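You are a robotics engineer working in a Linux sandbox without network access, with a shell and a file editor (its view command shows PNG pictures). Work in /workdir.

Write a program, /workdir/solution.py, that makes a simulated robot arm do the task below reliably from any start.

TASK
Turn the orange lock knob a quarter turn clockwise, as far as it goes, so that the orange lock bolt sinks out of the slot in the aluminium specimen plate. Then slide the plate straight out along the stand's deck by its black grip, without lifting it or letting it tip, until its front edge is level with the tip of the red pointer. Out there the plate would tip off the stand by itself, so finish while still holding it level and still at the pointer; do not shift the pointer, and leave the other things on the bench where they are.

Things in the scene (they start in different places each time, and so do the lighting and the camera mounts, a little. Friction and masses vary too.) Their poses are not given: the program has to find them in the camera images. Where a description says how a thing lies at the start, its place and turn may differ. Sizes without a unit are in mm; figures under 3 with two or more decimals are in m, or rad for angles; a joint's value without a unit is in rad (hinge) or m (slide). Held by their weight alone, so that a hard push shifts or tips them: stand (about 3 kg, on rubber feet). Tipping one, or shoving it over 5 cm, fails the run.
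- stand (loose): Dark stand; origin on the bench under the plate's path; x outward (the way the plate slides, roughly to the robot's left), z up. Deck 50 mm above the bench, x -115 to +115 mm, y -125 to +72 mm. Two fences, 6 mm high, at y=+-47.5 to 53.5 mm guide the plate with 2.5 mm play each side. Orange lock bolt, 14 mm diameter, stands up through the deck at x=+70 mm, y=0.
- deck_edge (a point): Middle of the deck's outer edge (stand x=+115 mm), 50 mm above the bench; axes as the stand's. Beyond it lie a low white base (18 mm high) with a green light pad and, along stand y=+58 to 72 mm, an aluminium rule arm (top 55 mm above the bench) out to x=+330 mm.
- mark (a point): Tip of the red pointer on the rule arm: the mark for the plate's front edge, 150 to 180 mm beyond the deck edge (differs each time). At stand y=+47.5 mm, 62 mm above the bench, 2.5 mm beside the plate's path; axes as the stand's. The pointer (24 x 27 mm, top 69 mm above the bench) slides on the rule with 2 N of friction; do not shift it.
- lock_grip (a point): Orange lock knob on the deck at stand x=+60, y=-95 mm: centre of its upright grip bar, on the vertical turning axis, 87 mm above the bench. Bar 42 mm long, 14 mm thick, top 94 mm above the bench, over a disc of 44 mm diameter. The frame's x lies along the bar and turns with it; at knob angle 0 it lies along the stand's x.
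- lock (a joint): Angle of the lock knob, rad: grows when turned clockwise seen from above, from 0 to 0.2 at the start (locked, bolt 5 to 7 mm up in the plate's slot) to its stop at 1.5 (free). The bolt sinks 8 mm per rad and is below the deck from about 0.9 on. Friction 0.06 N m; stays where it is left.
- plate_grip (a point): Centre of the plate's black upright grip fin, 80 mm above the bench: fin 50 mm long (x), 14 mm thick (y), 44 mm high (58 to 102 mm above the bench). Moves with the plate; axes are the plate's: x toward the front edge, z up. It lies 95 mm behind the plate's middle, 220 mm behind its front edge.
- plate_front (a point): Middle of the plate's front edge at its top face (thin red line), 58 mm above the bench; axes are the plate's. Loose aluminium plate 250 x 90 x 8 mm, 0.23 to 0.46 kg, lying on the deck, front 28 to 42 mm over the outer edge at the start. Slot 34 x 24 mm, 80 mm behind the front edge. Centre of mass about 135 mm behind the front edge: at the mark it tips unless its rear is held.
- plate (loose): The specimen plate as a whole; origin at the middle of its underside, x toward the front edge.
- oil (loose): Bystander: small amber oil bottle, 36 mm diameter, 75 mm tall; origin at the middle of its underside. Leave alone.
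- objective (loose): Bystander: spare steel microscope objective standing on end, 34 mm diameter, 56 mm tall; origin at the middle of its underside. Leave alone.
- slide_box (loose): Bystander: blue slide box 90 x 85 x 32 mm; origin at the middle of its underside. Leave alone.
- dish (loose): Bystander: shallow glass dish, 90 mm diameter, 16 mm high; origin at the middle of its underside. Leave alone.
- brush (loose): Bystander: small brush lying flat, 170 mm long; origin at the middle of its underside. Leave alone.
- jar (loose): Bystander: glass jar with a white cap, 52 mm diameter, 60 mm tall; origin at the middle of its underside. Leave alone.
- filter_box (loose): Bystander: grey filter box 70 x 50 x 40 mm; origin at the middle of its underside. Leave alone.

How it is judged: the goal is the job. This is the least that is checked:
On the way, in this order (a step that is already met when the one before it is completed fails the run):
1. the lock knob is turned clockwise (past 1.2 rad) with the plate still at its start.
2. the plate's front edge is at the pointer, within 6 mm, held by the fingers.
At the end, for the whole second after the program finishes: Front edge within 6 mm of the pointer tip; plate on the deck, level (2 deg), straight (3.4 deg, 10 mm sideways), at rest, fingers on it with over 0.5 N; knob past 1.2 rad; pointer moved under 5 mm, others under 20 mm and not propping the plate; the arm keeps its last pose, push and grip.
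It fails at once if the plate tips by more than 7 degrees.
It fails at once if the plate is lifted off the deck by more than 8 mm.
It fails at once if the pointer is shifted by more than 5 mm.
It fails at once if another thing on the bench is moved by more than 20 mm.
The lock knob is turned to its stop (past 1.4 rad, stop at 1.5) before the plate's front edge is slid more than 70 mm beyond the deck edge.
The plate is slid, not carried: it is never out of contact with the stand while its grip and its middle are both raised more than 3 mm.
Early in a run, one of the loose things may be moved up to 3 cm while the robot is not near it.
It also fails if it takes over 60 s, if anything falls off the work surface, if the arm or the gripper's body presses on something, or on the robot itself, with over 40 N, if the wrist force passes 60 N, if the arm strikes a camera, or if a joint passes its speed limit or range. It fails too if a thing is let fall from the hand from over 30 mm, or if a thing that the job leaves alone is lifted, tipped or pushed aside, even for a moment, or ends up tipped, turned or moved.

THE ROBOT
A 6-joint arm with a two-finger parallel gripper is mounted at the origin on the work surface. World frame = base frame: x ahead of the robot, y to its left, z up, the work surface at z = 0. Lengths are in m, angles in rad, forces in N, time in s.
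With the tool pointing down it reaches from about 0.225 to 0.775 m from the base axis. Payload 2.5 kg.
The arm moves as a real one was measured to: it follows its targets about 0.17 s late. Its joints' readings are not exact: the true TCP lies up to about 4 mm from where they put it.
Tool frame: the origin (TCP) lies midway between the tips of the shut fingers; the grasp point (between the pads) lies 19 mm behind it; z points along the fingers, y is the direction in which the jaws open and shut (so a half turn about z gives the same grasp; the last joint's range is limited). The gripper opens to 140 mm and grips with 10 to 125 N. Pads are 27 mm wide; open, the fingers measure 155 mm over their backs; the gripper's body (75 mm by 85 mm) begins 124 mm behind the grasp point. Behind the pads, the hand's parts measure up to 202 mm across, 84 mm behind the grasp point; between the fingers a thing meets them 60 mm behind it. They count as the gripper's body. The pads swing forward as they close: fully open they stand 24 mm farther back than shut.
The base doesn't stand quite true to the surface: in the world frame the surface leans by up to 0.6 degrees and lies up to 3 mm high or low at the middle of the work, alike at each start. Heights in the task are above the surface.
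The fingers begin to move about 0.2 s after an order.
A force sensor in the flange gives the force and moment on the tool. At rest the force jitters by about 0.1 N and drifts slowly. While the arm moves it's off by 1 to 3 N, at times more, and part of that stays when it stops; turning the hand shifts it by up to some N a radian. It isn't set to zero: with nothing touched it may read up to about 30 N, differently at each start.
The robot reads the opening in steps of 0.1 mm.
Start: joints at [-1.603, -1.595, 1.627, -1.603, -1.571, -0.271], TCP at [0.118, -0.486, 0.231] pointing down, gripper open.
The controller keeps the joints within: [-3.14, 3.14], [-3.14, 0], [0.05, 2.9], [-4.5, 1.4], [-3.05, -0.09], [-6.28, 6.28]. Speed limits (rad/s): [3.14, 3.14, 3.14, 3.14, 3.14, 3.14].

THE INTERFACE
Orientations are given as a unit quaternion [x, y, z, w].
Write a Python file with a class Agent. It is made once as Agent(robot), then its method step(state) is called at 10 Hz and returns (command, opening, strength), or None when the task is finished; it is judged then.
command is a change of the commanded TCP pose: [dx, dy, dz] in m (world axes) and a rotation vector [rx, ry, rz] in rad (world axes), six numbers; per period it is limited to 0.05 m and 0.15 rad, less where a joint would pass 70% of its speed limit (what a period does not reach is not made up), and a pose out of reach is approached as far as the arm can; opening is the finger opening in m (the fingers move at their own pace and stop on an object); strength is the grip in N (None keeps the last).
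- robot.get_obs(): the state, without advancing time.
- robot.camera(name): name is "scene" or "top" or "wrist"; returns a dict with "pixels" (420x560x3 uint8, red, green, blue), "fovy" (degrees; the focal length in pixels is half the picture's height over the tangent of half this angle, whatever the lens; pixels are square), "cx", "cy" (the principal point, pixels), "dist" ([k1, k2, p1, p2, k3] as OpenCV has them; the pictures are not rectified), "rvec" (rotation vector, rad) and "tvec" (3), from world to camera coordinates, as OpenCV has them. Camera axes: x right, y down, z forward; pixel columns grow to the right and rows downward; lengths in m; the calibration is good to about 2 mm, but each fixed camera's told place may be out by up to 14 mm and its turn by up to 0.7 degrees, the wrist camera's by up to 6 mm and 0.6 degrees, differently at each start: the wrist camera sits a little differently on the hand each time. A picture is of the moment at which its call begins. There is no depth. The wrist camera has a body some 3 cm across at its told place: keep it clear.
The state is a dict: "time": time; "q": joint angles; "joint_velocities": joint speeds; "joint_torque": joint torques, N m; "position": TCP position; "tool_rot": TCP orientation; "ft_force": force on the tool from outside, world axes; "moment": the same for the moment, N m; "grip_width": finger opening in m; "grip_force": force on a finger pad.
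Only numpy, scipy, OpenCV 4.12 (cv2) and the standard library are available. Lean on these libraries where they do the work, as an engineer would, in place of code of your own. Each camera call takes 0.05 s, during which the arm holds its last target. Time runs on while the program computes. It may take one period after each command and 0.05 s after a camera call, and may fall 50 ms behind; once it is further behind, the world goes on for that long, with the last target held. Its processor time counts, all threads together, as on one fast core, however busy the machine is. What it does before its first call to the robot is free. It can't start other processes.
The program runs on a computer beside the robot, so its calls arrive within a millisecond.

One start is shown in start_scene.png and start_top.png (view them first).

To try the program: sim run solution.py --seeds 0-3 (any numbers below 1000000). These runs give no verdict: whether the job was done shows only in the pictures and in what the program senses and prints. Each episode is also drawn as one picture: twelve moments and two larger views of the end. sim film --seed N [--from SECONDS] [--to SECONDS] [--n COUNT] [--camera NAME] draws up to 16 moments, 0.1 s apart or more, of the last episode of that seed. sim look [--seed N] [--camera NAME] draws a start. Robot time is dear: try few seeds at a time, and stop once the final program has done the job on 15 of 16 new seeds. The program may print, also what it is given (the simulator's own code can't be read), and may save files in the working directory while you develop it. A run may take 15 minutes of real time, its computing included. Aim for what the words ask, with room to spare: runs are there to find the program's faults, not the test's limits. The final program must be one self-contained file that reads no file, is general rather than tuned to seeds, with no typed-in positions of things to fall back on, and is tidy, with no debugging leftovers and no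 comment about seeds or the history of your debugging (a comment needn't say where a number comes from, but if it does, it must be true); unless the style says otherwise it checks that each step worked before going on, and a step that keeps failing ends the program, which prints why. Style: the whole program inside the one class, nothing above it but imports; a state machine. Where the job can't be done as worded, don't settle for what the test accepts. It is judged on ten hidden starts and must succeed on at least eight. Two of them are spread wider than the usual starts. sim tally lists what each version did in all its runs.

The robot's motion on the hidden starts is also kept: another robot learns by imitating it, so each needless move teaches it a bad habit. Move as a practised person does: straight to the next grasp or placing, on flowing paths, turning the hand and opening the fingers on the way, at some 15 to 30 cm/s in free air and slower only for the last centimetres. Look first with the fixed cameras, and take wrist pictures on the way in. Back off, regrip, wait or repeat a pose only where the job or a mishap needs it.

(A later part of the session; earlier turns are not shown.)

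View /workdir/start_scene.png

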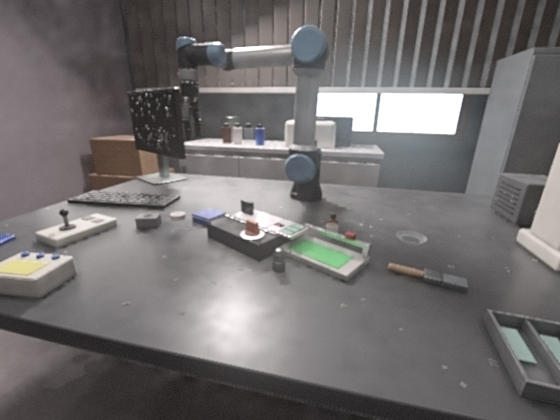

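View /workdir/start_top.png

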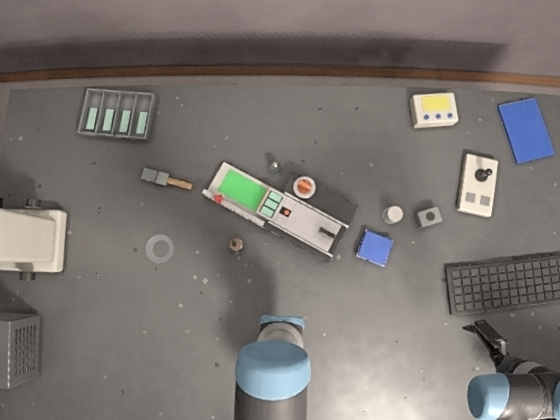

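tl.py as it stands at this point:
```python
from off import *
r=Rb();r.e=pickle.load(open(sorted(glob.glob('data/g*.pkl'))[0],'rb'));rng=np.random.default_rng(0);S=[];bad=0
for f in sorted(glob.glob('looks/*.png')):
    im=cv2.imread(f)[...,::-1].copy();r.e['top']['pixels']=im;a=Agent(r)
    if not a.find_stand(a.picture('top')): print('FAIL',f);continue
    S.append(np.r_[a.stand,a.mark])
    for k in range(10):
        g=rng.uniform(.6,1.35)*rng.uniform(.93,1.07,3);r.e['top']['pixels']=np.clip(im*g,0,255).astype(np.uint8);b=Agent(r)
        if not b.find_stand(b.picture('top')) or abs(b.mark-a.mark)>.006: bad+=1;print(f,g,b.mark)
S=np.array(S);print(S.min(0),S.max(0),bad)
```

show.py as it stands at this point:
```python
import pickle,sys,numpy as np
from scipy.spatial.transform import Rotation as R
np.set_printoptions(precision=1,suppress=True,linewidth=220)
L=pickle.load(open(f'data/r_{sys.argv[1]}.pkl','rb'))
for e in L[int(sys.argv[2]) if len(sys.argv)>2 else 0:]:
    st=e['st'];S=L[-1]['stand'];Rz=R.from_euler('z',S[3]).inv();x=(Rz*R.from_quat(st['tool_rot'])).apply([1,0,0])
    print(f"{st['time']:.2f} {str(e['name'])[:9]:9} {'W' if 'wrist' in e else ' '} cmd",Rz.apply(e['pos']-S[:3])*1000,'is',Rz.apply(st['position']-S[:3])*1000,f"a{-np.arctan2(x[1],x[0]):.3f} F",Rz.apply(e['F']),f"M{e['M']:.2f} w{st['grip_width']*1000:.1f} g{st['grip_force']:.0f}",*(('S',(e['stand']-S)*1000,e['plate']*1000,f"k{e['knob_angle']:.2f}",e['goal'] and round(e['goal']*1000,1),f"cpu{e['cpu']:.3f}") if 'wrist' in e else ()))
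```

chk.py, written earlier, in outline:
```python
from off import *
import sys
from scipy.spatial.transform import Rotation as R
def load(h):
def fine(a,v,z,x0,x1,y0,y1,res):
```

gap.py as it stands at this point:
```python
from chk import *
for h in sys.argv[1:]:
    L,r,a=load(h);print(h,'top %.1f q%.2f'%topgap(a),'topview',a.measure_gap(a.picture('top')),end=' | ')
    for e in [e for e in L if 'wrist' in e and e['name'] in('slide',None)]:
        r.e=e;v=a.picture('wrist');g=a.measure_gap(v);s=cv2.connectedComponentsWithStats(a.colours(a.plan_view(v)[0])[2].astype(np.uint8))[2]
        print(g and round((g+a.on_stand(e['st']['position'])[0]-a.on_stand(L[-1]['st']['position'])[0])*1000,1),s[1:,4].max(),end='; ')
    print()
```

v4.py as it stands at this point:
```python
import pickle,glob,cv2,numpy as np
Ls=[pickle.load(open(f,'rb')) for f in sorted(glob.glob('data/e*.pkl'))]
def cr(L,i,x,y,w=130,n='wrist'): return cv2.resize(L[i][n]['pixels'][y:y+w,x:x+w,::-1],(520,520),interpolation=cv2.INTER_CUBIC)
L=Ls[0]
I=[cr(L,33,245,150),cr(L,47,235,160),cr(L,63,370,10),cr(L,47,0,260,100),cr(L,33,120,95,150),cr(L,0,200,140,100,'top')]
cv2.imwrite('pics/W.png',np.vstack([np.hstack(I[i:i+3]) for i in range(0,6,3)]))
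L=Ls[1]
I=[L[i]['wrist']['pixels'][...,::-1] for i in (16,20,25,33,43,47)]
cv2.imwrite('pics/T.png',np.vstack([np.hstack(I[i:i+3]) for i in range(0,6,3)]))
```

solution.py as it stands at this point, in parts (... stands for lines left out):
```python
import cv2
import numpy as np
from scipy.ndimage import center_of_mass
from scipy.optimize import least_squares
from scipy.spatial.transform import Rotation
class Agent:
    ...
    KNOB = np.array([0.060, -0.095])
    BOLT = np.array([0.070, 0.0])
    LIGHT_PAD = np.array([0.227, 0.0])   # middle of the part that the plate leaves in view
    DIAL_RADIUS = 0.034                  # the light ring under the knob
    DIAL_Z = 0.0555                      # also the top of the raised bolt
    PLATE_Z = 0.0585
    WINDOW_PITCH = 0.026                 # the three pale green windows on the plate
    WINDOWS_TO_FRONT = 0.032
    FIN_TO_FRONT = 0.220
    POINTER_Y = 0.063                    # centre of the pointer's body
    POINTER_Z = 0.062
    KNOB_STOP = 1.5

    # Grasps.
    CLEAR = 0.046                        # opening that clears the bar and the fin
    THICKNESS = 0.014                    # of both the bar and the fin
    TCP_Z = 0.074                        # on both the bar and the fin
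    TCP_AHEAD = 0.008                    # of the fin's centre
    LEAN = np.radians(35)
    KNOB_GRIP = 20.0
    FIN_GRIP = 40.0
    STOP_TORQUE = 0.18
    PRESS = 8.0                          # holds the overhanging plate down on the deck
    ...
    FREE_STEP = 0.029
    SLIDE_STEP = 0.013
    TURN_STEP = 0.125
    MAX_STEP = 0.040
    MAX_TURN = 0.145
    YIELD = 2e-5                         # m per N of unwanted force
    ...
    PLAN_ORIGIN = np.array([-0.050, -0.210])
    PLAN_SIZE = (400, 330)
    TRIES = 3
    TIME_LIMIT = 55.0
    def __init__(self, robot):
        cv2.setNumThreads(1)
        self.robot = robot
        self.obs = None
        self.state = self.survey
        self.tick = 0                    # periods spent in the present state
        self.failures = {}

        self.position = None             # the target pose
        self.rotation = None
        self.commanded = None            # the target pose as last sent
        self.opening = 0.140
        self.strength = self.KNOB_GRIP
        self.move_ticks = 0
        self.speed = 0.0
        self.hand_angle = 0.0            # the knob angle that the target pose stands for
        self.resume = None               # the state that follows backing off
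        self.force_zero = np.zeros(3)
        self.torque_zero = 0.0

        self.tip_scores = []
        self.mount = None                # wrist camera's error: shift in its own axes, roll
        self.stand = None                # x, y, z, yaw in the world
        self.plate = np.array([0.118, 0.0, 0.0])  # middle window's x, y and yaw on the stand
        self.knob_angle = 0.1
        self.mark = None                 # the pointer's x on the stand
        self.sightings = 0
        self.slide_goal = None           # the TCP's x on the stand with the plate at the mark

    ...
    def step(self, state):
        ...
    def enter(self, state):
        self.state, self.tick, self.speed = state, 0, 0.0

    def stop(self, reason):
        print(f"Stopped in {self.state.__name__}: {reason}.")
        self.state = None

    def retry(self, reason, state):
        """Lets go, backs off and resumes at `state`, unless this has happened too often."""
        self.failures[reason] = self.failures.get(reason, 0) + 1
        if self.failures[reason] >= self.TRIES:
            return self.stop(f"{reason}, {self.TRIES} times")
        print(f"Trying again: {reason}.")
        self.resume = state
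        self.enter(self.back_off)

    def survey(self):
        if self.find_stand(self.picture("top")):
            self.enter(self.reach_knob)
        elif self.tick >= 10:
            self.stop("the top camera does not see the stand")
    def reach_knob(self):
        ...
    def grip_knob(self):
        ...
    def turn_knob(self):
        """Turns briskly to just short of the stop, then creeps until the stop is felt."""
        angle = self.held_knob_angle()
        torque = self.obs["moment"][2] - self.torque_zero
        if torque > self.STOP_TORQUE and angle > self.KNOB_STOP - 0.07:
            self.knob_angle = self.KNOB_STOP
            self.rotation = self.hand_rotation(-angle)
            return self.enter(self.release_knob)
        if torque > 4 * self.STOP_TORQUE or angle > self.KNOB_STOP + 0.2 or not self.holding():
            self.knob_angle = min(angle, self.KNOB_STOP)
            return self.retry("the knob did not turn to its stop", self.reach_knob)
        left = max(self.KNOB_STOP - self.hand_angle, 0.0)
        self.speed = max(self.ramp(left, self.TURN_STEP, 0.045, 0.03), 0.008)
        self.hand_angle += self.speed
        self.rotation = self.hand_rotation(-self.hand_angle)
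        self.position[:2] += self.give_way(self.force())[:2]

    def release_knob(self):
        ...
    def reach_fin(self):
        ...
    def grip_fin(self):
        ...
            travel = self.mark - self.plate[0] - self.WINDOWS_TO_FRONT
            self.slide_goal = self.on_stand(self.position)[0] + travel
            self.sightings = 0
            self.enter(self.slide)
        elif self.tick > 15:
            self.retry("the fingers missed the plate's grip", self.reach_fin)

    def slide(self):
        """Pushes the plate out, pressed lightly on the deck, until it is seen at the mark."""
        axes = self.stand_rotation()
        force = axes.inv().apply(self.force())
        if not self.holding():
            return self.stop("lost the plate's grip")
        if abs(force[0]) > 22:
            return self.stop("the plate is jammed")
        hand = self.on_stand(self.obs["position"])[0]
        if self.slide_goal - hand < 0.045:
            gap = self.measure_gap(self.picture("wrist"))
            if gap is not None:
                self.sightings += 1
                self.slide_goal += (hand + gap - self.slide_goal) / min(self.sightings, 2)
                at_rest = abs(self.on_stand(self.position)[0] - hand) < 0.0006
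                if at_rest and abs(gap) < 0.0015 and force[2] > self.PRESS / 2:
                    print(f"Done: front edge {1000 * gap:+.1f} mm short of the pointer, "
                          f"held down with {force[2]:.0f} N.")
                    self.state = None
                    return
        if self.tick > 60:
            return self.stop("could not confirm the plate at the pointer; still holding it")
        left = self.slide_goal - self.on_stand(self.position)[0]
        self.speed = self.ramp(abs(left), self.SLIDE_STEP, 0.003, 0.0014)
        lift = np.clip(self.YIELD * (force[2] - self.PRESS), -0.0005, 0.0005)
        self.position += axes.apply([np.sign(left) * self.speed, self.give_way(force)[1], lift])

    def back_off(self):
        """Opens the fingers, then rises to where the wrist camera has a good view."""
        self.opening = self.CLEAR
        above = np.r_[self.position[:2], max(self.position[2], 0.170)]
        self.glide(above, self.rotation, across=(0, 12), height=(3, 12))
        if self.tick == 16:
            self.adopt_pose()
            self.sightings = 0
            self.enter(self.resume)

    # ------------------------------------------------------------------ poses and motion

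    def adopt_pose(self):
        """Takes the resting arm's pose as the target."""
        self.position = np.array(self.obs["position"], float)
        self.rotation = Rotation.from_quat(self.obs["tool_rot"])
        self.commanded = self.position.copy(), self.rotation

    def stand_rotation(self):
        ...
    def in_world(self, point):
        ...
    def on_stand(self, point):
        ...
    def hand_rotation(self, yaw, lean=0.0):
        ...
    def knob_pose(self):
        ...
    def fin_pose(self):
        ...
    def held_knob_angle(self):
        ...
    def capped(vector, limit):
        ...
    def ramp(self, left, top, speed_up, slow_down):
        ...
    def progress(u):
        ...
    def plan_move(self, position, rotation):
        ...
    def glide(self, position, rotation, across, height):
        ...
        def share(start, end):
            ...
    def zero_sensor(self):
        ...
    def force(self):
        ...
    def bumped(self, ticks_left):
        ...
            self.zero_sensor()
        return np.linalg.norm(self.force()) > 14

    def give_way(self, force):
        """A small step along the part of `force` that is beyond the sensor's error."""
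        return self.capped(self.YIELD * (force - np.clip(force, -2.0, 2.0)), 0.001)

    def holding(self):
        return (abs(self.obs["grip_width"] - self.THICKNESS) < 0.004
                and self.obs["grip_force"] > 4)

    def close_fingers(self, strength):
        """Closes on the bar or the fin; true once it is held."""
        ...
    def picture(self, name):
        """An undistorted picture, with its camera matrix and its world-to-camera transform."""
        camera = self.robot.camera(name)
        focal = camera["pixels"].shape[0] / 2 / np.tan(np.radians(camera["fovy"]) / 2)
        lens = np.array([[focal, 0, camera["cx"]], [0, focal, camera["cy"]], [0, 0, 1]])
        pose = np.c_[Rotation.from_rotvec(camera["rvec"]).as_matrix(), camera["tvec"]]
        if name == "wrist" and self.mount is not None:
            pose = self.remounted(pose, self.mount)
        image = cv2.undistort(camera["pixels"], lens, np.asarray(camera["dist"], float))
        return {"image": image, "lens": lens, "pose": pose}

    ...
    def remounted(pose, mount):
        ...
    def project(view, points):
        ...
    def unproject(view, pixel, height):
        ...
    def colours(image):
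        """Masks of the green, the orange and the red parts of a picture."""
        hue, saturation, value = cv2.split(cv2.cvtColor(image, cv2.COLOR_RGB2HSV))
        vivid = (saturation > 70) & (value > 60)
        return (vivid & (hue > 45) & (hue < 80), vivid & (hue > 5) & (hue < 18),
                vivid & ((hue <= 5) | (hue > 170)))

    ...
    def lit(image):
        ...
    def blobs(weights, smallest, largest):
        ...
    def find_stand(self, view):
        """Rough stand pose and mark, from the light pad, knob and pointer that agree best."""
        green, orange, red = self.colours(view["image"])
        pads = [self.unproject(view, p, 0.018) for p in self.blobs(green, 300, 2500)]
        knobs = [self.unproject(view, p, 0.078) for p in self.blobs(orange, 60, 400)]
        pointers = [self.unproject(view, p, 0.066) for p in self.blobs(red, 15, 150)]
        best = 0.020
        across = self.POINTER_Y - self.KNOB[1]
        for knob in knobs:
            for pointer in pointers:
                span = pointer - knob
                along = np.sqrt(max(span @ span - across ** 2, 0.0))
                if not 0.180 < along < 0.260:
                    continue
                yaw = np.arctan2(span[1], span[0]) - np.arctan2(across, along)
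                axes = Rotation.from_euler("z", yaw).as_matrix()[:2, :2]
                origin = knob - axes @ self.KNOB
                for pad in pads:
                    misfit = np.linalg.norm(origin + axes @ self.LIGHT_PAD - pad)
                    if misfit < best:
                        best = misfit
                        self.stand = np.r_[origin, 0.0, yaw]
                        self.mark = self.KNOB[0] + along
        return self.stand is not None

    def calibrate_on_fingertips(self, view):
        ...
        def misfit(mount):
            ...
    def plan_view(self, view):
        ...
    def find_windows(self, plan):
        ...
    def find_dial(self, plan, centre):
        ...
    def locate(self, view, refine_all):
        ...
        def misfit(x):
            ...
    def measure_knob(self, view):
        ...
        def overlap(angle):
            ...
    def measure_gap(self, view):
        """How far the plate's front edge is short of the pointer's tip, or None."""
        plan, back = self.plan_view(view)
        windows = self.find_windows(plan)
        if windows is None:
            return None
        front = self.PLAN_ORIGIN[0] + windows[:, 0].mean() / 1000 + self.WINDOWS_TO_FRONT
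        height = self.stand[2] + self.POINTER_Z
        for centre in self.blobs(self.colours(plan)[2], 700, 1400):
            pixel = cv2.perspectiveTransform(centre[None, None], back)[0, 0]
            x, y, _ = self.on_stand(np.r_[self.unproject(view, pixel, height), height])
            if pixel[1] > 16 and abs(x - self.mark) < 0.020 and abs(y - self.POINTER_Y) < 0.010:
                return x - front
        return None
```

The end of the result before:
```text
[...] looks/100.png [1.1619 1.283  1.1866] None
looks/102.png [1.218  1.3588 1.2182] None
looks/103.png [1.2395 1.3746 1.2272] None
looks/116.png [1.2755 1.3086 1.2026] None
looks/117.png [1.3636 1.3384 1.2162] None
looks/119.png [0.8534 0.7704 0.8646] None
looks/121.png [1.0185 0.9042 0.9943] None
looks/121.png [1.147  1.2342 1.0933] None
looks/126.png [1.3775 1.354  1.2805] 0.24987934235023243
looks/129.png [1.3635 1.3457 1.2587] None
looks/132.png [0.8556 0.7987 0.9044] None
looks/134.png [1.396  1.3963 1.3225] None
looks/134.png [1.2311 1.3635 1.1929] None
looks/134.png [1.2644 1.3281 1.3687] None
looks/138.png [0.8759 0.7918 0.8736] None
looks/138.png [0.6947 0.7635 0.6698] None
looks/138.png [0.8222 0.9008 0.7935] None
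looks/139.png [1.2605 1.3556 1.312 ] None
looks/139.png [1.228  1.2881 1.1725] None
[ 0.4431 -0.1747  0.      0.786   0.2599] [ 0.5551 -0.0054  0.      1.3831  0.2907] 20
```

```bash
cd /workdir; python3 - <<'E'
s=open('solution.py').read()
def rep(a,b):
    global s
    assert a in s,a
    s=s.replace(a,b)
rep('''        """Masks of the green, the orange and the red parts of a picture."""''','''        """Masks of the green and of the warm (red to orange) parts of a picture."""''')
rep('''        return (vivid & (hue > 45) & (hue < 80), vivid & (hue > 5) & (hue < 18),
                vivid & ((hue <= 5) | (hue > 170)))
''','''        return vivid & (hue > 45) & (hue < 80), vivid & ((hue < 20) | (hue > 168))
''')
rep("green, orange, red = self","green, warm = self")
rep("self.blobs(orange, 60, 400)","self.blobs(warm, 60, 400)")
rep("self.blobs(red, 15, 150)","self.blobs(warm, 15, 150)")
rep("self.unproject(view, p, 0.066)","self.unproject(view, p, self.POINTER_Z)")
rep("POINTER_Z = 0.062","POINTER_Z = 0.063")
rep('''        for centre in self.blobs(self.colours(plan)[2], 700, 1400):
''','''        solid = cv2.morphologyEx(np.uint8(self.colours(plan)[1]), cv2.MORPH_OPEN, np.ones((7, 7)))
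        for centre in self.blobs(solid, 620, 1300):
''')
rep('''        """An undistorted picture, with its camera matrix and its world-to-camera transform."""''',
'''        """An undistorted, white-balanced picture with its camera matrix and camera pose."""''')
rep('''        return {"image": image''','''        bench = np.median(image[::8, ::8], axis=(0, 1)) + 1
        image = cv2.transform(image, np.diag(bench.mean() / bench))
        return {"image": image''')
open('solution.py','w').write(s)
E
sed -i 's/a.colours(a.plan_view(v)\[0\])\[2\].astype(np.uint8))\[2\]/cv2.morphologyEx(np.uint8(a.colours(a.plan_view(v)[0])[1]),cv2.MORPH_OPEN,np.ones((7,7))))[2]/; s/s\[1:,4\].max()/[int(k) for k in s[1:,4] if k<1500]/; s/,.topview.,a.measure_gap(a.picture(.top.))//' gap.py; sed -i '/v=a.picture/,$d' clr.py
python3 tl.py; python3 gap.py 3aa84b 2e4dca; cat solution.py wrap.txt > dev.py; sim run dev.py --seeds 4-9 | tee out.txt
```

```text
looks/103.png [1.2175 1.1715 1.1926] None
looks/103.png [1.2351 1.2916 1.1914] None
looks/103.png [1.2395 1.3746 1.2272] None
looks/106.png [1.3985 1.3428 1.3309] None
looks/111.png [1.2819 1.2413 1.3712] None
looks/112.png [1.3554 1.2918 1.276 ] None
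looks/116.png [1.2482 1.3801 1.3233] None
looks/117.png [1.3636 1.3384 1.2162] None
looks/126.png [1.3775 1.354  1.2805] None
looks/129.png [1.3635 1.3457 1.2587] None
looks/134.png [1.396  1.3963 1.3225] None
looks/134.png [1.3168 1.2253 1.2192] None
[ 0.4433 -0.1739  0.      0.777   0.2594] [ 0.5543 -0.0043  0.      1.3738  0.2914] 12
3aa84b top 0.7 q0.96 | None [858]; 1.8 [858]; 1.3 [851]; 1.2 [854]; 0.9 [848]; 0.7 [836]; 0.8 [839]; 
2e4dca top 0.5 q0.95 | None [686]; None [965]; 1.4 [925]; 0.8 [900]; 1.0 [888]; 0.6 [913]; 0.7 [886]; 0.7 [864]; 
seed 4: ran (12.6 s)
  peaks (forces smoothed over 0.04 s; joint_speed as a share of its limit): {'wrist_N': 11.41, 'joint_speed': 0.59}
  printed:
    Done: front edge +0.8 mm short of the pointer, held down with 10 N.
    log 286b9c
seed 5: ran (12.75 s)
  peaks (forces smoothed over 0.04 s; joint_speed as a share of its limit): {'wrist_N': 11.83, 'joint_speed': 0.62}
  printed:
    Done: front edge -0.2 mm short of the pointer, held down with 8 N.
    log b9642e
seed 6: ran (19.35 s)
  peaks (forces smoothed over 0.04 s; joint_speed as a share of its limit): {'wrist_N': 11.83, 'joint_speed': 0.6}
  printed:
    Stopped in slide: could not confirm the plate at the pointer; still holding it.
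    log 7dd6da
seed 7: ran (12.6 s)
  peaks (forces smoothed over 0.04 s; joint_speed as a share of its limit): {'wrist_N': 11.54, 'joint_speed': 0.61}
  printed:
    Done: front edge -0.0 mm short of the pointer, held down with 9 N.
    log c3292a
seed 8: ran (12.8 s)
  peaks (forces smoothed over 0.04 s; joint_speed as a share of its limit): {'wrist_N': 11.29, 'joint_speed': 0.57}
  printed:
    Done: front edge +0.7 mm short of the pointer, held down with 8 N.
    log d30152
seed 9: ran (12.75 s)
  peaks (forces smoothed over 0.04 s; joint_speed as a share of its limit): {'wrist_N': 14.16, 'joint_speed': 0.58}
  printed:
    Done: front edge -0.2 mm short of the pointer, held down with 7 N.
    log 342252
seed 4 drawn, picture: /workdir/pics/film_22_4.png
seed 5 drawn, picture: /workdir/pics/film_22_5.png
seed 6 drawn, picture: /workdir/pics/film_22_6.png
seed 7 drawn, picture: /workdir/pics/film_22_7.png
seed 8 drawn, picture: /workdir/pics/film_22_8.png
seed 9 drawn, picture: /workdir/pics/film_22_9.png
6 run
```

```bash
cd /workdir; H=$(awk '/log/{print $2}' out.txt); python3 gap.py $H; python3 clr.py $H; python3 show.py 7dd6da 44 | head -64; python3 - <<'E'
from chk import *
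L,r,a=load('7dd6da');v=a.picture('wrist');p,_=a.plan_view(v)
q=np.dstack([a.colours(p)[1]*255,(p[...,0]<.94*p[...,1])*a.lit(p)*255,p[...,0]*0]).astype(np.uint8)
cv2.imwrite('pics/W.png',np.hstack([cv2.resize(v['image'],(880,660)),cv2.resize(np.vstack([p[150:315,235:],q[150:315,235:]]),(330*2,660*2))[::2,::2].repeat(1,0)])[...,::-1])
E
```

View /workdir/pics/W.png

```text
286b9c top 0.3 q0.95 | None [826]; None [136, 987]; 0.9 [270, 962]; 0.3 [388, 965]; 0.3 [531, 949]; 0.5 [657, 929]; 0.4 [756, 914]; 0.8 [795, 914]; 
b9642e top -0.3 q0.97 | None [531]; None [861]; 0.3 [49, 945]; 0.9 [901]; 0.2 [912]; 0.3 [893]; -0.1 [892]; -0.2 [902]; -0.2 [899]; 
7dd6da top -3.6 q0.94 | None [864, 191]; None []; None [92]; None [1359, 187, 70]; None [1482, 365]; None []; None []; None [1466]; None [1444, 1378, 198]; None [1455]; None [1439, 1331, 179]; None [1453]; None [1438, 1326, 176]; None [1448]; None [1445]; None [1450]; None [1447]; None [1447]; None [1447]; None [1446]; None [1448]; None [1442, 1393, 204]; None [1436, 1362, 191]; None [1439, 1345, 195]; None [1456]; None [1456]; None [1452]; None [1433, 1320, 181]; None [1432, 1332, 177]; None [1456]; None [1452]; None [1455]; None [1457]; None [1435, 1344, 201]; None [1449]; None [1452]; None [1449]; None [1439, 1337, 200]; None [1449]; None [1455]; None [1454]; None [1435, 1330, 193]; None [1449]; None [1438, 1335, 168]; None [1460]; None [1439, 1331, 190]; None [1460]; None [1454]; None [1446, 1419, 306]; None [1454]; None [1454]; 
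c3292a top -0.6 q0.96 | None [791]; None [1003]; 0.4 [979]; 0.3 [970]; 0.2 [963]; 0.6 [944]; 0.5 [947]; -0.0 [936]; 
d30152 top 1.2 q0.95 | None [801]; 0.6 [955]; 1.2 [936, 168]; 0.5 [961, 336]; 0.5 [950, 370]; 0.0 [949, 409]; 0.2 [942, 446]; 0.7 [923, 487]; 
342252 top -1.7 q0.94 | None [563]; None [868]; 1.0 [839]; 0.3 [878]; 0.2 [840]; -0.2 [809]; 0.4 [822]; -0.3 [822]; -0.2 [812]; 
286b9c {'knob-knob': 15, 'knob-fin': 81, 'fin-knob': 13, 'fin-fin': 11} [0.61 0.54 0.68 0.48 0.58 1.84] 7.85 reach_fin
b9642e {'knob-knob': 14, 'knob-fin': 81, 'fin-knob': 14, 'fin-fin': 11} [0.64 0.53 0.59 0.59 0.57 1.93] 7.95 reach_fin
7dd6da {'knob-knob': 15, 'knob-fin': 82, 'fin-knob': 13, 'fin-fin': 11} [0.68 0.55 0.66 0.53 0.58 1.88] 8.05 reach_fin
c3292a {'knob-knob': 14, 'knob-fin': 84, 'fin-knob': 13, 'fin-fin': 11} [0.64 0.54 0.64 0.56 0.58 1.92] 7.85 reach_fin
d30152 {'knob-knob': 14, 'knob-fin': 78, 'fin-knob': 13, 'fin-fin': 11} [0.64 0.43 0.47 0.59 0.54 1.79] 7.85 reach_fin
342252 {'knob-knob': 13, 'knob-fin': 80, 'fin-knob': 12, 'fin-fin': 12} [0.67 0.46 0.47 0.6  0.54 1.83] 7.75 reach_fin
4.95 turn_knob   cmd [ 59.4 -93.9  73.8] is [ 59.4 -94.1  74. ] a0.289 F [ 0.2 -0.2  1.5] M0.01 w12.9 g23
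5.05 turn_knob   cmd [ 59.4 -93.9  73.8] is [ 59.3 -94.2  74. ] a0.405 F [ 0.1 -0.6  1.4] M-0.01 w12.9 g23
5.15 turn_knob   cmd [ 59.4 -93.9  73.8] is [ 59.3 -94.2  74. ] a0.527 F [ 1.  -1.3  0.1] M-0.03 w12.9 g23
5.25 turn_knob   cmd [ 59.4 -93.9  73.8] is [ 59.3 -94.3  74. ] a0.652 F [ 0.4 -1.1  0.6] M-0.04 w12.9 g23
5.35 turn_knob   cmd [ 59.4 -93.9  73.8] is [ 59.2 -94.3  74. ] a0.776 F [ 1.  -1.5  0.5] M-0.09 w12.9 g23
5.45 turn_knob   cmd [ 59.4 -93.9  73.8] is [ 59.2 -94.4  74. ] a0.901 F [ 1.1 -2.6  0.7] M-0.08 w12.9 g23
5.55 turn_knob   cmd [ 59.4 -94.   73.8] is [ 59.1 -94.4  74. ] a1.026 F [ 0.5 -3.   1.6] M-0.04 w12.9 g23
5.65 turn_knob   cmd [ 59.4 -94.   73.8] is [ 59.1 -94.4  74. ] a1.150 F [ 1.4 -2.7  0.6] M-0.06 w12.9 g23
5.75 turn_knob   cmd [ 59.4 -94.   73.8] is [ 59.1 -94.5  74. ] a1.267 F [ 0.7 -1.3  1. ] M-0.10 w12.9 g23
5.85 turn_knob   cmd [ 59.4 -94.   73.8] is [ 59.  -94.5  74. ] a1.363 F [ 0.2 -2.9  0.5] M-0.07 w12.9 g23
5.95 turn_knob   cmd [ 59.4 -94.   73.8] is [ 59.  -94.5  74. ] a1.433 F [ 1.5 -2.6  0.4] M-0.07 w12.9 g23
6.05 turn_knob   cmd [ 59.4 -94.   73.8] is [ 59.  -94.5  74. ] a1.475 F [ 1.  -2.3  1.1] M-0.10 w12.9 g23
6.15 turn_knob   cmd [ 59.4 -94.   73.8] is [ 59.  -94.5  74. ] a1.496 F [ 1.2 -2.2  1.4] M-0.07 w12.9 g23
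6.25 release_k   cmd [ 59.4 -94.   73.8] is [ 58.9 -94.5  74. ] a1.509 F [ 1.  -2.9  1.2] M0.21 w12.9 g23
6.35 release_k   cmd [ 59.4 -94.   73.8] is [ 58.9 -94.6  74. ] a1.516 F [ 1.  -3.2  0.7] M0.39 w12.9 g23
6.45 release_k   cmd [ 59.4 -94.   73.8] is [ 59.  -94.6  74. ] a1.513 F [ 0.5 -2.8  1. ] M0.29 w12.9 g23
6.55 reach_fin   cmd [ 59.4 -94.   77.3] is [ 59.4 -94.1  73.8] a1.511 F [0. 0. 0.] M0.00 w35.2 g0
6.65 reach_fin   cmd [ 59.4 -94.   85.3] is [ 59.4 -94.   74.1] a1.509 F [0. 0. 0.] M0.00 w46.0 g0
6.75 reach_fin   cmd [ 59.  -93.7  93.6] is [ 59.4 -93.9  76.3] a1.509 F [0. 0. 0.] M0.00 w46.0 g0
6.85 reach_fin   cmd [ 55.5 -90.9 102. ] is [ 59.3 -93.9  81.8] a1.508 F [0. 0. 0.] M0.00 w46.0 g0
6.95 reach_fin   cmd [ 49.1 -85.8 110.4] is [ 58.9 -93.7  89.2] a1.502 F [0. 0. 0.] M0.00 w46.0 g0
7.05 reach_fin   cmd [ 40.8 -79.2 118.3] is [ 56.6 -91.9  97.3] a1.473 F [0. 0. 0.] M0.00 w46.0 g0
7.15 reach_fin   cmd [ 31.7 -71.9 121.8] is [ 51.8 -88.1 105.7] a1.415 F [0. 0. 0.] M0.00 w46.0 g0
7.25 reach_fin   cmd [ 22.6 -64.7 121.8] is [ 44.8 -82.6 113.6] a1.331 F [0. 0. 0.] M0.00 w46.0 g0
7.35 reach_fin   cmd [ 13.5 -57.4 121.8] is [ 36.4 -76.  118.9] a1.232 F [0. 0. 0.] M0.00 w46.0 g0
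7.45 reach_fin   cmd [  4.4 -50.1 121.8] is [ 27.4 -68.9 121. ] a1.127 F [0. 0. 0.] M0.00 w46.0 g0
7.55 reach_fin   cmd [ -4.7 -42.9 121.8] is [ 18.2 -61.5 121.6] a1.019 F [0. 0. 0.] M0.00 w46.0 g0
7.65 reach_fin   cmd [-13.8 -35.6 121.8] is [  9.  -54.1 121.7] a0.910 F [0. 0. 0.] M0.00 w46.0 g0
7.75 reach_fin   cmd [-22.9 -28.4 121.8] is [ -0.2 -46.7 121.6] a0.800 F [0. 0. 0.] M0.00 w46.0 g0
7.85 reach_fin   cmd [-32.  -21.1 121.8] is [ -9.3 -39.4 121.5] a0.688 F [0. 0. 0.] M0.00 w46.0 g0
7.95 reach_fin   cmd [-41.1 -13.9 119.1] is [-18.4 -32.  121.3] a0.574 F [0. 0. 0.] M0.00 w46.0 g0
8.05 reach_fin   cmd [-49.4  -7.2 112.5] is [-27.5 -24.7 120.9] a0.457 F [0. 0. 0.] M0.00 w46.0 g0
8.15 reach_fin   cmd [-55.8  -2.1 105.2] is [-36.5 -17.6 119. ] a0.337 F [0. 0. 0.] M0.00 w46.0 g0
8.25 reach_fin W cmd [-58.3  -0.1  97.9] is [-44.9 -11.  114.4] a0.222 F [ 0.8 -1.6 -3.1] M0.07 w46.0 g0 S [-0.1  0.1 -0.1  0.2] [121.3  -0.5  -0.4] k1.50 None cpu0.017
8.40 reach_fin   cmd [-58.7   0.2  90.5] is [-53.7  -4.1 106.6] a0.094 F [ 0. -1. -1.] M0.08 w46.0 g0
8.50 reach_fin W cmd [-58.6   0.   83.3] is [-56.6  -1.8 101. ] a0.042 F [-0.2 -0.9 -1.2] M0.08 w46.0 g0 S [0. 0. 0. 0.] [121.4  -0.6  -0.2] k1.50 None cpu0.014
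8.65 reach_fin   cmd [-58.6   0.   76.7] is [-58.3  -0.3  92.5] a0.009 F [ 0.3 -1.1 -0.6] M0.10 w46.0 g0
8.75 reach_fin   cmd [-58.6   0.   74. ] is [-58.6  -0.2  86.7] a0.003 F [-0.3 -1.1 -0.3] M0.09 w46.0 g0
8.85 grip_fin    cmd [-58.6   0.   74. ] is [-58.6  -0.   80.7] a0.001 F [0. 0. 0.] M0.00 w46.0 g0
8.95 grip_fin    cmd [-58.6   0.   74. ] is [-58.6  -0.   76.6] a0.000 F [0. 0. 0.] M0.00 w46.0 g0
9.05 grip_fin    cmd [-58.6   0.   74. ] is [-58.6   0.1  74.8] a0.000 F [0. 0. 0.] M0.00 w46.0 g0
9.15 grip_fin    cmd [-58.6   0.   74. ] is [-58.6   0.   74.2] a0.000 F [-0.1  0.1 -0.3] M-0.03 w23.7 g0
9.25 slide       cmd [-55.6  -0.   73.9] is [-58.6  -0.2  74.2] a-0.000 F [-1.   0.7  3.5] M0.17 w12.7 g42
9.35 slide       cmd [-49.6   0.   73.9] is [-58.3  -0.2  74.2] a-0.000 F [-2.5  0.2  3.9] M0.16 w12.7 g43
9.45 slide       cmd [-40.6   0.   73.8] is [-56.5  -0.4  74.2] a-0.000 F [-3.4 -0.2  4.3] M-0.01 w12.7 g43
9.55 slide       cmd [-28.6   0.   73.8] is [-52.   -0.5  74.3] a-0.000 F [-3.4  0.3  6.6] M0.02 w12.7 g43
9.65 slide       cmd [-15.6   0.   73.7] is [-44.7  -0.7  74.3] a-0.001 F [-3.5  0.   7.4] M0.02 w12.7 g43
9.75 slide       cmd [-2.6  0.  73.8] is [-34.6  -0.8  74.3] a-0.001 F [-5.1 -0.1  8.8] M-0.01 w12.7 g43
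9.85 slide       cmd [10.4  0.  73.8] is [-22.7  -0.9  74.3] a-0.001 F [-4.1  0.9  9.1] M-0.01 w12.7 g43
9.95 slide       cmd [23.4 -0.  73.8] is [-10.   -1.   74.4] a-0.001 F [-4.6  0.2  9.3] M-0.00 w12.7 g43
10.05 slide       cmd [35.7 -0.  73.9] is [ 2.9 -1.  74.5] a-0.001 F [-3.7  0.4 11.5] M0.00 w12.7 g43
10.15 slide       cmd [46.6 -0.  73.9] is [15.8 -1.  74.5] a-0.001 F [-4.1 -0.4 11.7] M-0.02 w12.7 g43
10.25 slide       cmd [56.1 -0.  74. ] is [28.3 -1.  74.6] a-0.001 F [-4.1 -0.2 10.8] M-0.01 w12.7 g43
10.35 slide     W cmd [64.2 -0.  74. ] is [39.9 -0.9 74.7] a-0.001 F [-4.1  1.1 10. ] M-0.03 w12.7 g43 S [0. 0. 0. 0.] [121.4  -0.6  -0.2] k1.50 83.6 cpu0.011
10.50 slide     W cmd [70.9 -0.  74.1] is [53.  -0.8 74.8] a-0.002 F [-3.6  0.4 10.9] M-0.01 w12.7 g43 S [0. 0. 0. 0.] [121.4  -0.6  -0.2] k1.50 83.6 cpu0.010
10.65 slide     W cmd [76.2 -0.  74.2] is [62.1 -0.8 74.9] a-0.002 F [-5.2  0.  10.8] M-0.01 w12.7 g43 S [0. 0. 0. 0.] [121.4  -0.6  -0.2] k1.50 83.6 cpu0.008
10.80 slide     W cmd [80.1 -0.  74.2] is [69.2 -0.8 75. ] a-0.001 F [-4.5  0.6 10.2] M0.00 w12.7 g43 S [0. 0. 0. 0.] [121.4  -0.6  -0.2] k1.50 83.6 cpu0.007
10.95 slide     W cmd [82.6 -0.  74.2] is [74.9 -0.7 75. ] a-0.001 F [-5.   0.9 10. ] M-0.03 w12.7 g43 S [0. 0. 0. 0.] [121.4  -0.6  -0.2] k1.50 83.6 cpu0.009
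11.10 slide     W cmd [83.6 -0.  74.3] is [79.1 -0.7 75. ] a-0.001 F [-4.4  0.3  9.8] M-0.02 w12.7 g43 S [0. 0. 0. 0.] [121.4  -0.6  -0.2] k1.50 83.6 cpu0.009
11.25 slide     W cmd [83.6 -0.  74.3] is [81.9 -0.7 75.1] a-0.001 F [-4.  -0.1  9.7] M0.00 w12.7 g43 S [0. 0. 0. 0.] [121.4  -0.6  -0.2] k1.50 83.6 cpu0.007
11.40 slide     W cmd [83.6 -0.  74.3] is [83.3 -0.7 75.1] a-0.001 F [-4.1 -0.   9.5] M-0.03 w12.7 g43 S [0. 0. 0. 0.] [121.4  -0.6  -0.2] k1.50 83.6 cpu0.009
11.55 slide     W cmd [83.6 -0.  74.4] is [83.6 -0.7 75.1] a-0.001 F [-3.9 -0.2  9.4] M-0.05 w12.7 g43 S [0. 0. 0. 0.] [121.4  -0.6  -0.2] k1.50 83.6 cpu0.010
11.70 slide     W cmd [83.6 -0.  74.4] is [83.7 -0.7 75.1] a-0.001 F [-3.6 -0.3  8.8] M-0.08 w12.7 g43 S [0. 0. 0. 0.] [121.4  -0.6  -0.2] k1.50 83.6 cpu0.007
11.85 slide     W cmd [83.6 -0.  74.4] is [83.7 -0.7 75.1] a-0.001 F [-3.3 -0.8  8.5] M-0.12 w12.7 g43 S [0. 0. 0. 0.] [121.4  -0.6  -0.2] k1.50 83.6 cpu0.007
```

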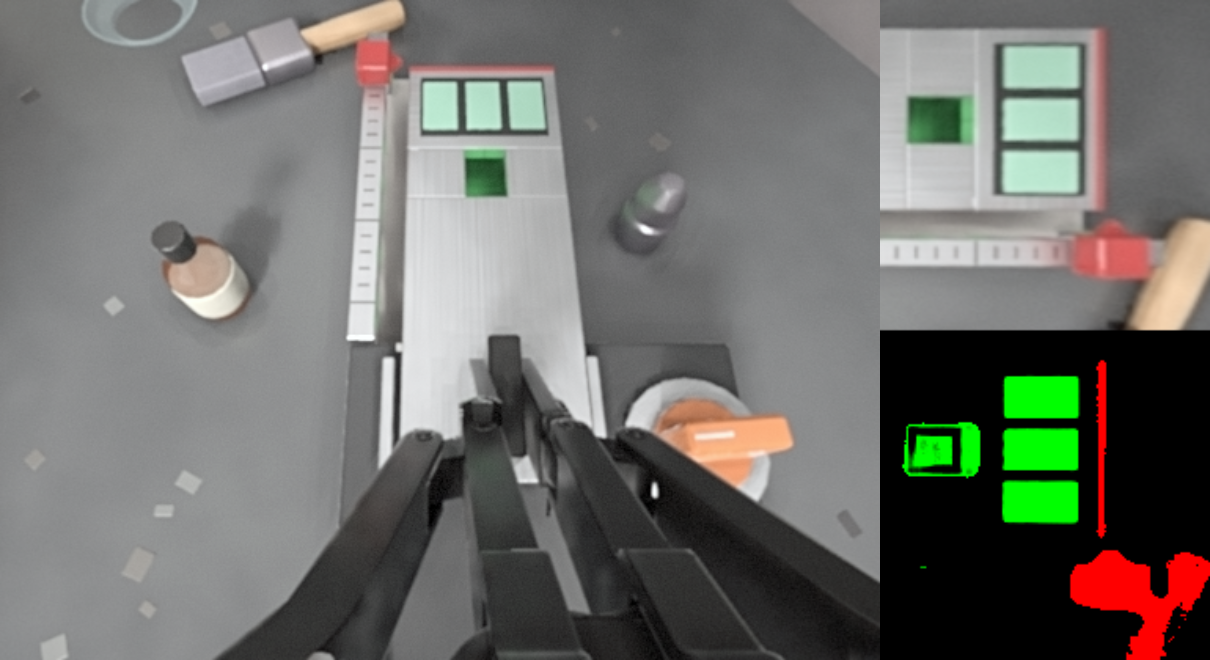

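```bash
cd /workdir; python3 - <<'E'
s=open('solution.py').read()
def rep(a,b):
    global s
    assert a in s,a
    s=s.replace(a,b)
rep('''"""Masks of the green and of the warm (red to orange) parts of a picture."""''','''"""Masks of the green, the warm (red to orange) and the purely red parts of a picture."""''')
rep('''        return vivid & (hue > 45) & (hue < 80), vivid & ((hue < 20) | (hue > 168))
''','''        warm = vivid & ((hue < 20) | (hue > 168))
        return vivid & (hue > 45) & (hue < 80), warm, warm & ((hue < 8) | (hue > 168))
''')
rep("green, warm = self","green, warm, red = self")
rep("self.blobs(warm, 15, 150)","self.blobs(red, 15, 150)")
rep("np.uint8(self.colours(plan)[1])","np.uint8(self.colours(plan)[2])")
rep('''        if torque > self.STOP_TORQUE and angle > self.KNOB_STOP - 0.07:
''','''        if angle < self.KNOB_STOP - 0.06:
            self.running_torque = torque
        elif torque - self.running_torque > self.STOP_TORQUE:
''')
rep('''        self.torque_zero = 0.0
''','''        self.torque_zero = 0.0
        self.running_torque = 0.0        # the knob's friction plus the sensor's drift
''')
a=s.index('    def slide(self)');b=s.index('    def back_off')
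s=s[:a]+'''    def slide(self):
        """Pushes the plate out, steering by the pointer once that comes into view."""
        if not self.holding():
            return self.stop("lost the plate's grip")
        if abs(self.stand_rotation().inv().apply(self.force())[0]) > 22:
            return self.stop("the plate is jammed")
        hand = self.on_stand(self.obs["position"])[0]
        target = self.on_stand(self.position)[0]
        if abs(self.slide_goal - target) < 0.0003:
            return self.enter(self.confirm)
        if 0.008 < self.slide_goal - hand < 0.042:
            gap = self.measure_gap(self.picture("wrist"))
            if gap is not None:
                self.sightings += 1
                self.slide_goal += (hand + gap - self.slide_goal) / min(self.sightings, 2)
        left = self.slide_goal - target
        self.speed = self.ramp(abs(left), self.SLIDE_STEP, 0.003, 0.0014)
        self.push_plate(np.sign(left) * self.speed)

    def confirm(self):
        """Ends once the plate is seen resting at the pointer, and is felt to be held down."""
        if self.tick > 15:
            return self.stop("could not confirm the plate at the pointer; still holding it")
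        press = self.force()[2]
        if press < 0.7 * self.PRESS:
            return self.push_plate(0.0)
        if self.tick < 3:
            return None
        gap = self.measure_gap(self.picture("wrist"))
        if gap is None or not self.holding():
            return None
        if abs(gap) < 0.002:
            print(f"Done: front edge {1000 * abs(gap):.1f} mm from the pointer, "
                  f"held down with {press:.0f} N.")
            self.state = None
        elif self.may_retry("the plate came to rest off the pointer"):
            self.slide_goal += gap
            self.enter(self.slide)

'''+s[b:]
rep('''    def retry(self, reason, state):
        """Lets go, backs off and resumes at `state`, unless this has happened too often."""
        self.failures[reason] = self.failures.get(reason, 0) + 1
        if self.failures[reason] >= self.TRIES:
            return self.stop(f"{reason}, {self.TRIES} times")
        print(f"Trying again: {reason}.")
        self.resume = state
        self.enter(self.back_off)
''','''    def may_retry(self, reason):
        """Counts a failure, and ends the program if it keeps happening."""
        self.failures[reason] = self.failures.get(reason, 0) + 1
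        if self.failures[reason] >= self.TRIES:
            self.stop(f"{reason}, {self.TRIES} times")
            return False
        print(f"Trying again: {reason}.")
        return True

    def retry(self, reason, state):
        """Lets go, backs off and resumes at `state`."""
        if self.may_retry(reason):
            self.resume = state
            self.enter(self.back_off)
''')
rep('''    def holding(self):''','''    def push_plate(self, step):
        """Moves along the deck, pressing lightly on it and giving way to the fences."""
        axes = self.stand_rotation()
        force = axes.inv().apply(self.force())
        lift = np.clip(self.YIELD * (force[2] - self.PRESS), -0.0005, 0.0005)
        self.position += axes.apply([step, self.give_way(force)[1], lift])

    def holding(self):''')
open('solution.py','w').write(s)
E
sed -i 's/plan_view(v)\[0\])\[1\]/plan_view(v)[0])[2]/; s/in(.slide.,None)\]/in("slide","confirm",None)][:9]/' gap.py
python3 tl.py | tail -1; python3 gap.py 3aa84b 2e4dca $(awk '/log/{print $2}' out.txt)
cat > inj.txt <<'E'

_W=Agent
class Agent(_W):
    n=0
    def find_stand(s,v):
        ok=super().find_stand(v); s.stand+=[.03,-.025,0,.06]; s.mark-=.008; s.done=set(); return ok
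    def holding(s):
        if s.state==s.turn_knob and s.tick==8 and 'a' not in s.done: s.done.add('a'); return False
        if s.state==s.grip_fin and 'b' not in s.done:
            if s.tick>15: s.done.add('b')
            return False
        return super().holding()
    def confirm(s):
        super().confirm()
    def measure_gap(s,v):
        return None if s.state==s.slide else super().measure_gap(v)
E
cat solution.py wrap.txt inj.txt > fault.py; sim run fault.py --seeds 10 | tee o2.txt; python3 gap.py $(awk '/log/{print $2}' o2.txt);python3 clr.py $(awk '/log/{print $2}' o2.txt)
```

```text
[ 0.4433 -0.1739  0.      0.777   0.2594] [ 0.5544 -0.0046  0.      1.3768  0.2914] 12
3aa84b top 0.7 q0.96 | None [842]; 1.8 [847]; 1.4 [844]; 1.3 [851]; 0.9 [848]; 0.7 [836]; 0.8 [839]; 
2e4dca top 0.5 q0.95 | None [674]; None [965]; 1.4 [925]; 0.8 [900]; 1.0 [888]; 0.6 [913]; 0.7 [886]; 0.7 [864]; 
286b9c top 0.3 q0.95 | None [794]; None [134, 964]; 1.0 [153, 952]; 0.4 [946]; 0.3 [107, 948]; 0.5 [929]; 0.4 [914]; 0.8 [914]; 
b9642e top -0.3 q0.97 | None [500]; None [855]; 0.3 [930]; 1.0 [895]; 0.3 [910]; 0.3 [893]; -0.1 [892]; -0.2 [902]; -0.2 [899]; 
7dd6da top -3.6 q0.94 | None [842]; None [1033]; -1.1 [1021]; -1.3 [989]; -1.7 [999]; -1.6 [983]; -1.4 [991]; -1.6 [984]; -1.6 [972]; 
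c3292a top -0.6 q0.96 | None [785]; None [996]; 0.5 [967]; 0.3 [965]; 0.2 [949]; 0.6 [944]; 0.5 [947]; -0.0 [936]; 
d30152 top 1.2 q0.95 | None [772]; 0.8 [922]; 1.4 [919]; 0.8 [932]; 0.6 [942]; 0.0 [949]; 0.2 [942]; 0.7 [923]; 
342252 top -1.7 q0.94 | None [548]; None [845]; 1.0 [824]; 0.4 [874]; 0.2 [829]; -0.2 [809]; 0.4 [822]; -0.3 [822]; -0.2 [812]; 
seed 10: ran (22.75 s)
  peaks (forces smoothed over 0.04 s; joint_speed as a share of its limit): {'wrist_N': 12.2, 'joint_speed': 0.6}
  printed:
    Trying again: the knob did not turn to its stop.
    Trying again: the fingers missed the plate's grip.
    Trying again: the plate came to rest off the pointer.
    Done: front edge 0.4 mm from the pointer, held down with 9 N.
    log d6d8a5
seed 10 drawn, picture: /workdir/pics/film_23_10.png
1 run
d6d8a5 top 0.1 q0.97 | None [882]; 0.5 [932]; 0.6 [905]; 0.6 [903]; 0.2 [919]; 0.2 [914]; 0.7 [890]; 0.4 [881]; 
d6d8a5 {'knob-knob': 15, 'knob-fin': 83, 'fin-knob': 15, 'fin-fin': 9} [0.61 0.5  0.56 0.58 0.56 1.89] 12.05 reach_fin
```

```bash
cd /workdir; sed -n 1,275p solution.py; awk 'length>100{print FILENAME": "FNR}' solution.py; python3 -m pyflakes solution.py 2>&1 | head -3
```

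```text
import cv2
import numpy as np
from scipy.ndimage import center_of_mass
from scipy.optimize import least_squares
from scipy.spatial.transform import Rotation


class Agent:
    """Unlocks the specimen stand and slides its plate out to the pointer.

    A state machine: each state is a method that runs once per period, moves the target
    pose and may hand over to another state. The top camera finds the stand roughly; the
    wrist camera, calibrated on the fingertips, refines that on the way in. The plate is
    pushed with the hand leaning back, so that the wrist camera sees front edge and pointer.
    Lengths are in m, angles in rad, forces in N.
    """

    # Geometry in the stand's frame.
    KNOB = np.array([0.060, -0.095])
    BOLT = np.array([0.070, 0.0])
    LIGHT_PAD = np.array([0.227, 0.0])   # middle of the part that the plate leaves in view
    DIAL_RADIUS = 0.034                  # the light ring under the knob
    DIAL_Z = 0.0555                      # also the top of the raised bolt
    PLATE_Z = 0.0585
    WINDOW_PITCH = 0.026                 # the three pale green windows on the plate
    WINDOWS_TO_FRONT = 0.032
    FIN_TO_FRONT = 0.220
    POINTER_Y = 0.063                    # centre of the pointer's body
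    POINTER_Z = 0.063
    KNOB_STOP = 1.5

    # Grasps.
    CLEAR = 0.046                        # opening that clears the bar and the fin
    THICKNESS = 0.014                    # of both the bar and the fin
    TCP_Z = 0.074                        # on both the bar and the fin
    TCP_AHEAD = 0.008                    # of the fin's centre
    LEAN = np.radians(35)
    KNOB_GRIP = 20.0
    FIN_GRIP = 40.0
    STOP_TORQUE = 0.18
    PRESS = 8.0                          # holds the overhanging plate down on the deck

    # Motion, per period.
    FREE_STEP = 0.029
    SLIDE_STEP = 0.013
    TURN_STEP = 0.125
    MAX_STEP = 0.040
    MAX_TURN = 0.145
    YIELD = 2e-5                         # m per N of unwanted force

    # Rectified pictures: 1 mm pixels in the plane of the plate's top face.
    PLAN_ORIGIN = np.array([-0.050, -0.210])
    PLAN_SIZE = (400, 330)

    TRIES = 3
    TIME_LIMIT = 55.0

    def __init__(self, robot):
        cv2.setNumThreads(1)
        self.robot = robot
        self.obs = None
        self.state = self.survey
        self.tick = 0                    # periods spent in the present state
        self.failures = {}

        self.position = None             # the target pose
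        self.rotation = None
        self.commanded = None            # the target pose as last sent
        self.opening = 0.140
        self.strength = self.KNOB_GRIP
        self.move_ticks = 0
        self.speed = 0.0
        self.hand_angle = 0.0            # the knob angle that the target pose stands for
        self.resume = None               # the state that follows backing off
        self.force_zero = np.zeros(3)
        self.torque_zero = 0.0
        self.running_torque = 0.0        # the knob's friction plus the sensor's drift

        self.tip_scores = []
        self.mount = None                # wrist camera's error: shift in its own axes, roll
        self.stand = None                # x, y, z, yaw in the world
        self.plate = np.array([0.118, 0.0, 0.0])  # middle window's x, y and yaw on the stand
        self.knob_angle = 0.1
        self.mark = None                 # the pointer's x on the stand
        self.sightings = 0
        self.slide_goal = None           # the TCP's x on the stand with the plate at the mark

    # ------------------------------------------------------------------ state machine

    def step(self, state):
        self.obs = state
        if self.position is None:
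            self.adopt_pose()
        if state["time"] > self.TIME_LIMIT:
            self.stop("out of time")
        running = None
        while self.state is not None and self.state != running:
            running = self.state
            running()
        if self.state is None:
            return None
        self.tick += 1
        position, rotation = self.commanded
        shift = self.capped(self.position - position, self.MAX_STEP)
        turn = self.capped((self.rotation * rotation.inv()).as_rotvec(), self.MAX_TURN)
        self.position, self.rotation = position + shift, Rotation.from_rotvec(turn) * rotation
        self.commanded = self.position.copy(), self.rotation
        return np.r_[shift, turn], self.opening, self.strength

    def enter(self, state):
        self.state, self.tick, self.speed = state, 0, 0.0

    def stop(self, reason):
        print(f"Stopped in {self.state.__name__}: {reason}.")
        self.state = None

    def may_retry(self, reason):
        """Counts a failure, and ends the program if it keeps happening."""
        self.failures[reason] = self.failures.get(reason, 0) + 1
        if self.failures[reason] >= self.TRIES:
            self.stop(f"{reason}, {self.TRIES} times")
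            return False
        print(f"Trying again: {reason}.")
        return True

    def retry(self, reason, state):
        """Lets go, backs off and resumes at `state`."""
        if self.may_retry(reason):
            self.resume = state
            self.enter(self.back_off)

    def survey(self):
        if self.find_stand(self.picture("top")):
            self.enter(self.reach_knob)
        elif self.tick >= 10:
            self.stop("the top camera does not see the stand")

    def reach_knob(self):
        if self.tick == 0:
            self.plan_move(*self.knob_pose())
        left = self.move_ticks - self.tick
        if self.mount is None:
            if self.tick % 3 == 0:
                self.calibrate_on_fingertips(self.picture("wrist"))
        else:
            self.opening = self.CLEAR
            if 2 <= left <= 16 and left % 2 == 0:
                view = self.picture("wrist")
                if self.locate(view, refine_all=True):
                    self.knob_angle = self.measure_knob(view)
                    self.sightings += 1
        if left <= 5 and self.sightings < 2:
            return self.retry("the wrist camera does not see the knob", self.reach_knob)
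        if self.bumped(left):
            return self.retry("touched something above the knob", self.reach_knob)
        if left == 0:
            return self.enter(self.grip_knob)
        self.glide(*self.knob_pose(), across=(0, self.move_ticks - 6),
                   height=(max(self.move_ticks - 19, 0), self.move_ticks))

    def grip_knob(self):
        if self.close_fingers(self.KNOB_GRIP):
            self.hand_angle = self.knob_angle
            self.enter(self.turn_knob)
        elif self.tick > 15:
            self.retry("the fingers missed the knob", self.reach_knob)

    def turn_knob(self):
        """Turns briskly to just short of the stop, then creeps until the stop is felt."""
        angle = self.held_knob_angle()
        torque = self.obs["moment"][2] - self.torque_zero
        if angle < self.KNOB_STOP - 0.06:
            self.running_torque = torque
        elif torque - self.running_torque > self.STOP_TORQUE:
            self.knob_angle = self.KNOB_STOP
            self.rotation = self.hand_rotation(-angle)
            return self.enter(self.release_knob)
        if torque > 4 * self.STOP_TORQUE or angle > self.KNOB_STOP + 0.2 or not self.holding():
            self.knob_angle = min(angle, self.KNOB_STOP)
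            return self.retry("the knob did not turn to its stop", self.reach_knob)
        left = max(self.KNOB_STOP - self.hand_angle, 0.0)
        self.speed = max(self.ramp(left, self.TURN_STEP, 0.045, 0.03), 0.008)
        self.hand_angle += self.speed
        self.rotation = self.hand_rotation(-self.hand_angle)
        self.position[:2] += self.give_way(self.force())[:2]

    def release_knob(self):
        self.opening = self.CLEAR
        if self.obs["grip_width"] > self.THICKNESS + 0.004:
            self.enter(self.reach_fin)
        elif self.tick > 15:
            self.stop("the fingers do not open")

    def reach_fin(self):
        if self.tick == 0:
            self.plan_move(*self.fin_pose())
        left = self.move_ticks - self.tick
        if left in (3, 5):
            self.locate(self.picture("wrist"), refine_all=False)
        if self.bumped(left):
            return self.retry("touched something above the plate's grip", self.reach_fin)
        if left == 0:
            return self.enter(self.grip_fin)
        position, rotation = self.fin_pose()
        if left > 8:
            position[2] += 0.048
        self.glide(position, rotation, across=(2.5, self.move_ticks - 3.5),
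                   height=(0, 7) if left > 8 else (self.move_ticks - 8, self.move_ticks))

    def grip_fin(self):
        if self.close_fingers(self.FIN_GRIP):
            travel = self.mark - self.plate[0] - self.WINDOWS_TO_FRONT
            self.slide_goal = self.on_stand(self.position)[0] + travel
            self.sightings = 0
            self.enter(self.slide)
        elif self.tick > 15:
            self.retry("the fingers missed the plate's grip", self.reach_fin)

    def slide(self):
        """Pushes the plate out, steering by the pointer once that comes into view."""
        if not self.holding():
            return self.stop("lost the plate's grip")
        if abs(self.stand_rotation().inv().apply(self.force())[0]) > 22:
            return self.stop("the plate is jammed")
        hand = self.on_stand(self.obs["position"])[0]
        target = self.on_stand(self.position)[0]
        if abs(self.slide_goal - target) < 0.0003:
            return self.enter(self.confirm)
        if 0.008 < self.slide_goal - hand < 0.042:
            gap = self.measure_gap(self.picture("wrist"))
            if gap is not None:
                self.sightings += 1
                self.slide_goal += (hand + gap - self.slide_goal) / min(self.sightings, 2)
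        left = self.slide_goal - target
        self.speed = self.ramp(abs(left), self.SLIDE_STEP, 0.003, 0.0014)
        self.push_plate(np.sign(left) * self.speed)

    def confirm(self):
        """Ends once the plate is seen resting at the pointer, and is felt to be held down."""
        if self.tick > 15:
            return self.stop("could not confirm the plate at the pointer; still holding it")
        press = self.force()[2]
        if press < 0.7 * self.PRESS:
            return self.push_plate(0.0)
        if self.tick < 3:
            return None
        gap = self.measure_gap(self.picture("wrist"))
        if gap is None or not self.holding():
            return None
        if abs(gap) < 0.002:
            print(f"Done: front edge {1000 * abs(gap):.1f} mm from the pointer, "
                  f"held down with {press:.0f} N.")
            self.state = None
        elif self.may_retry("the plate came to rest off the pointer"):
            self.slide_goal += gap
            self.enter(self.slide)

    def back_off(self):
        """Opens the fingers, then rises to where the wrist camera has a good view."""
        self.opening = self.CLEAR
        above = np.r_[self.position[:2], max(self.position[2], 0.170)]
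        self.glide(above, self.rotation, across=(0, 12), height=(3, 12))
        if self.tick == 16:
            self.adopt_pose()
            self.sightings = 0
            self.enter(self.resume)

    # ------------------------------------------------------------------ poses and motion

    def adopt_pose(self):
        """Takes the resting arm's pose as the target."""
        self.position = np.array(self.obs["position"], float)
        self.rotation = Rotation.from_quat(self.obs["tool_rot"])
        self.commanded = self.position.copy(), self.rotation

solution.py: 430
```

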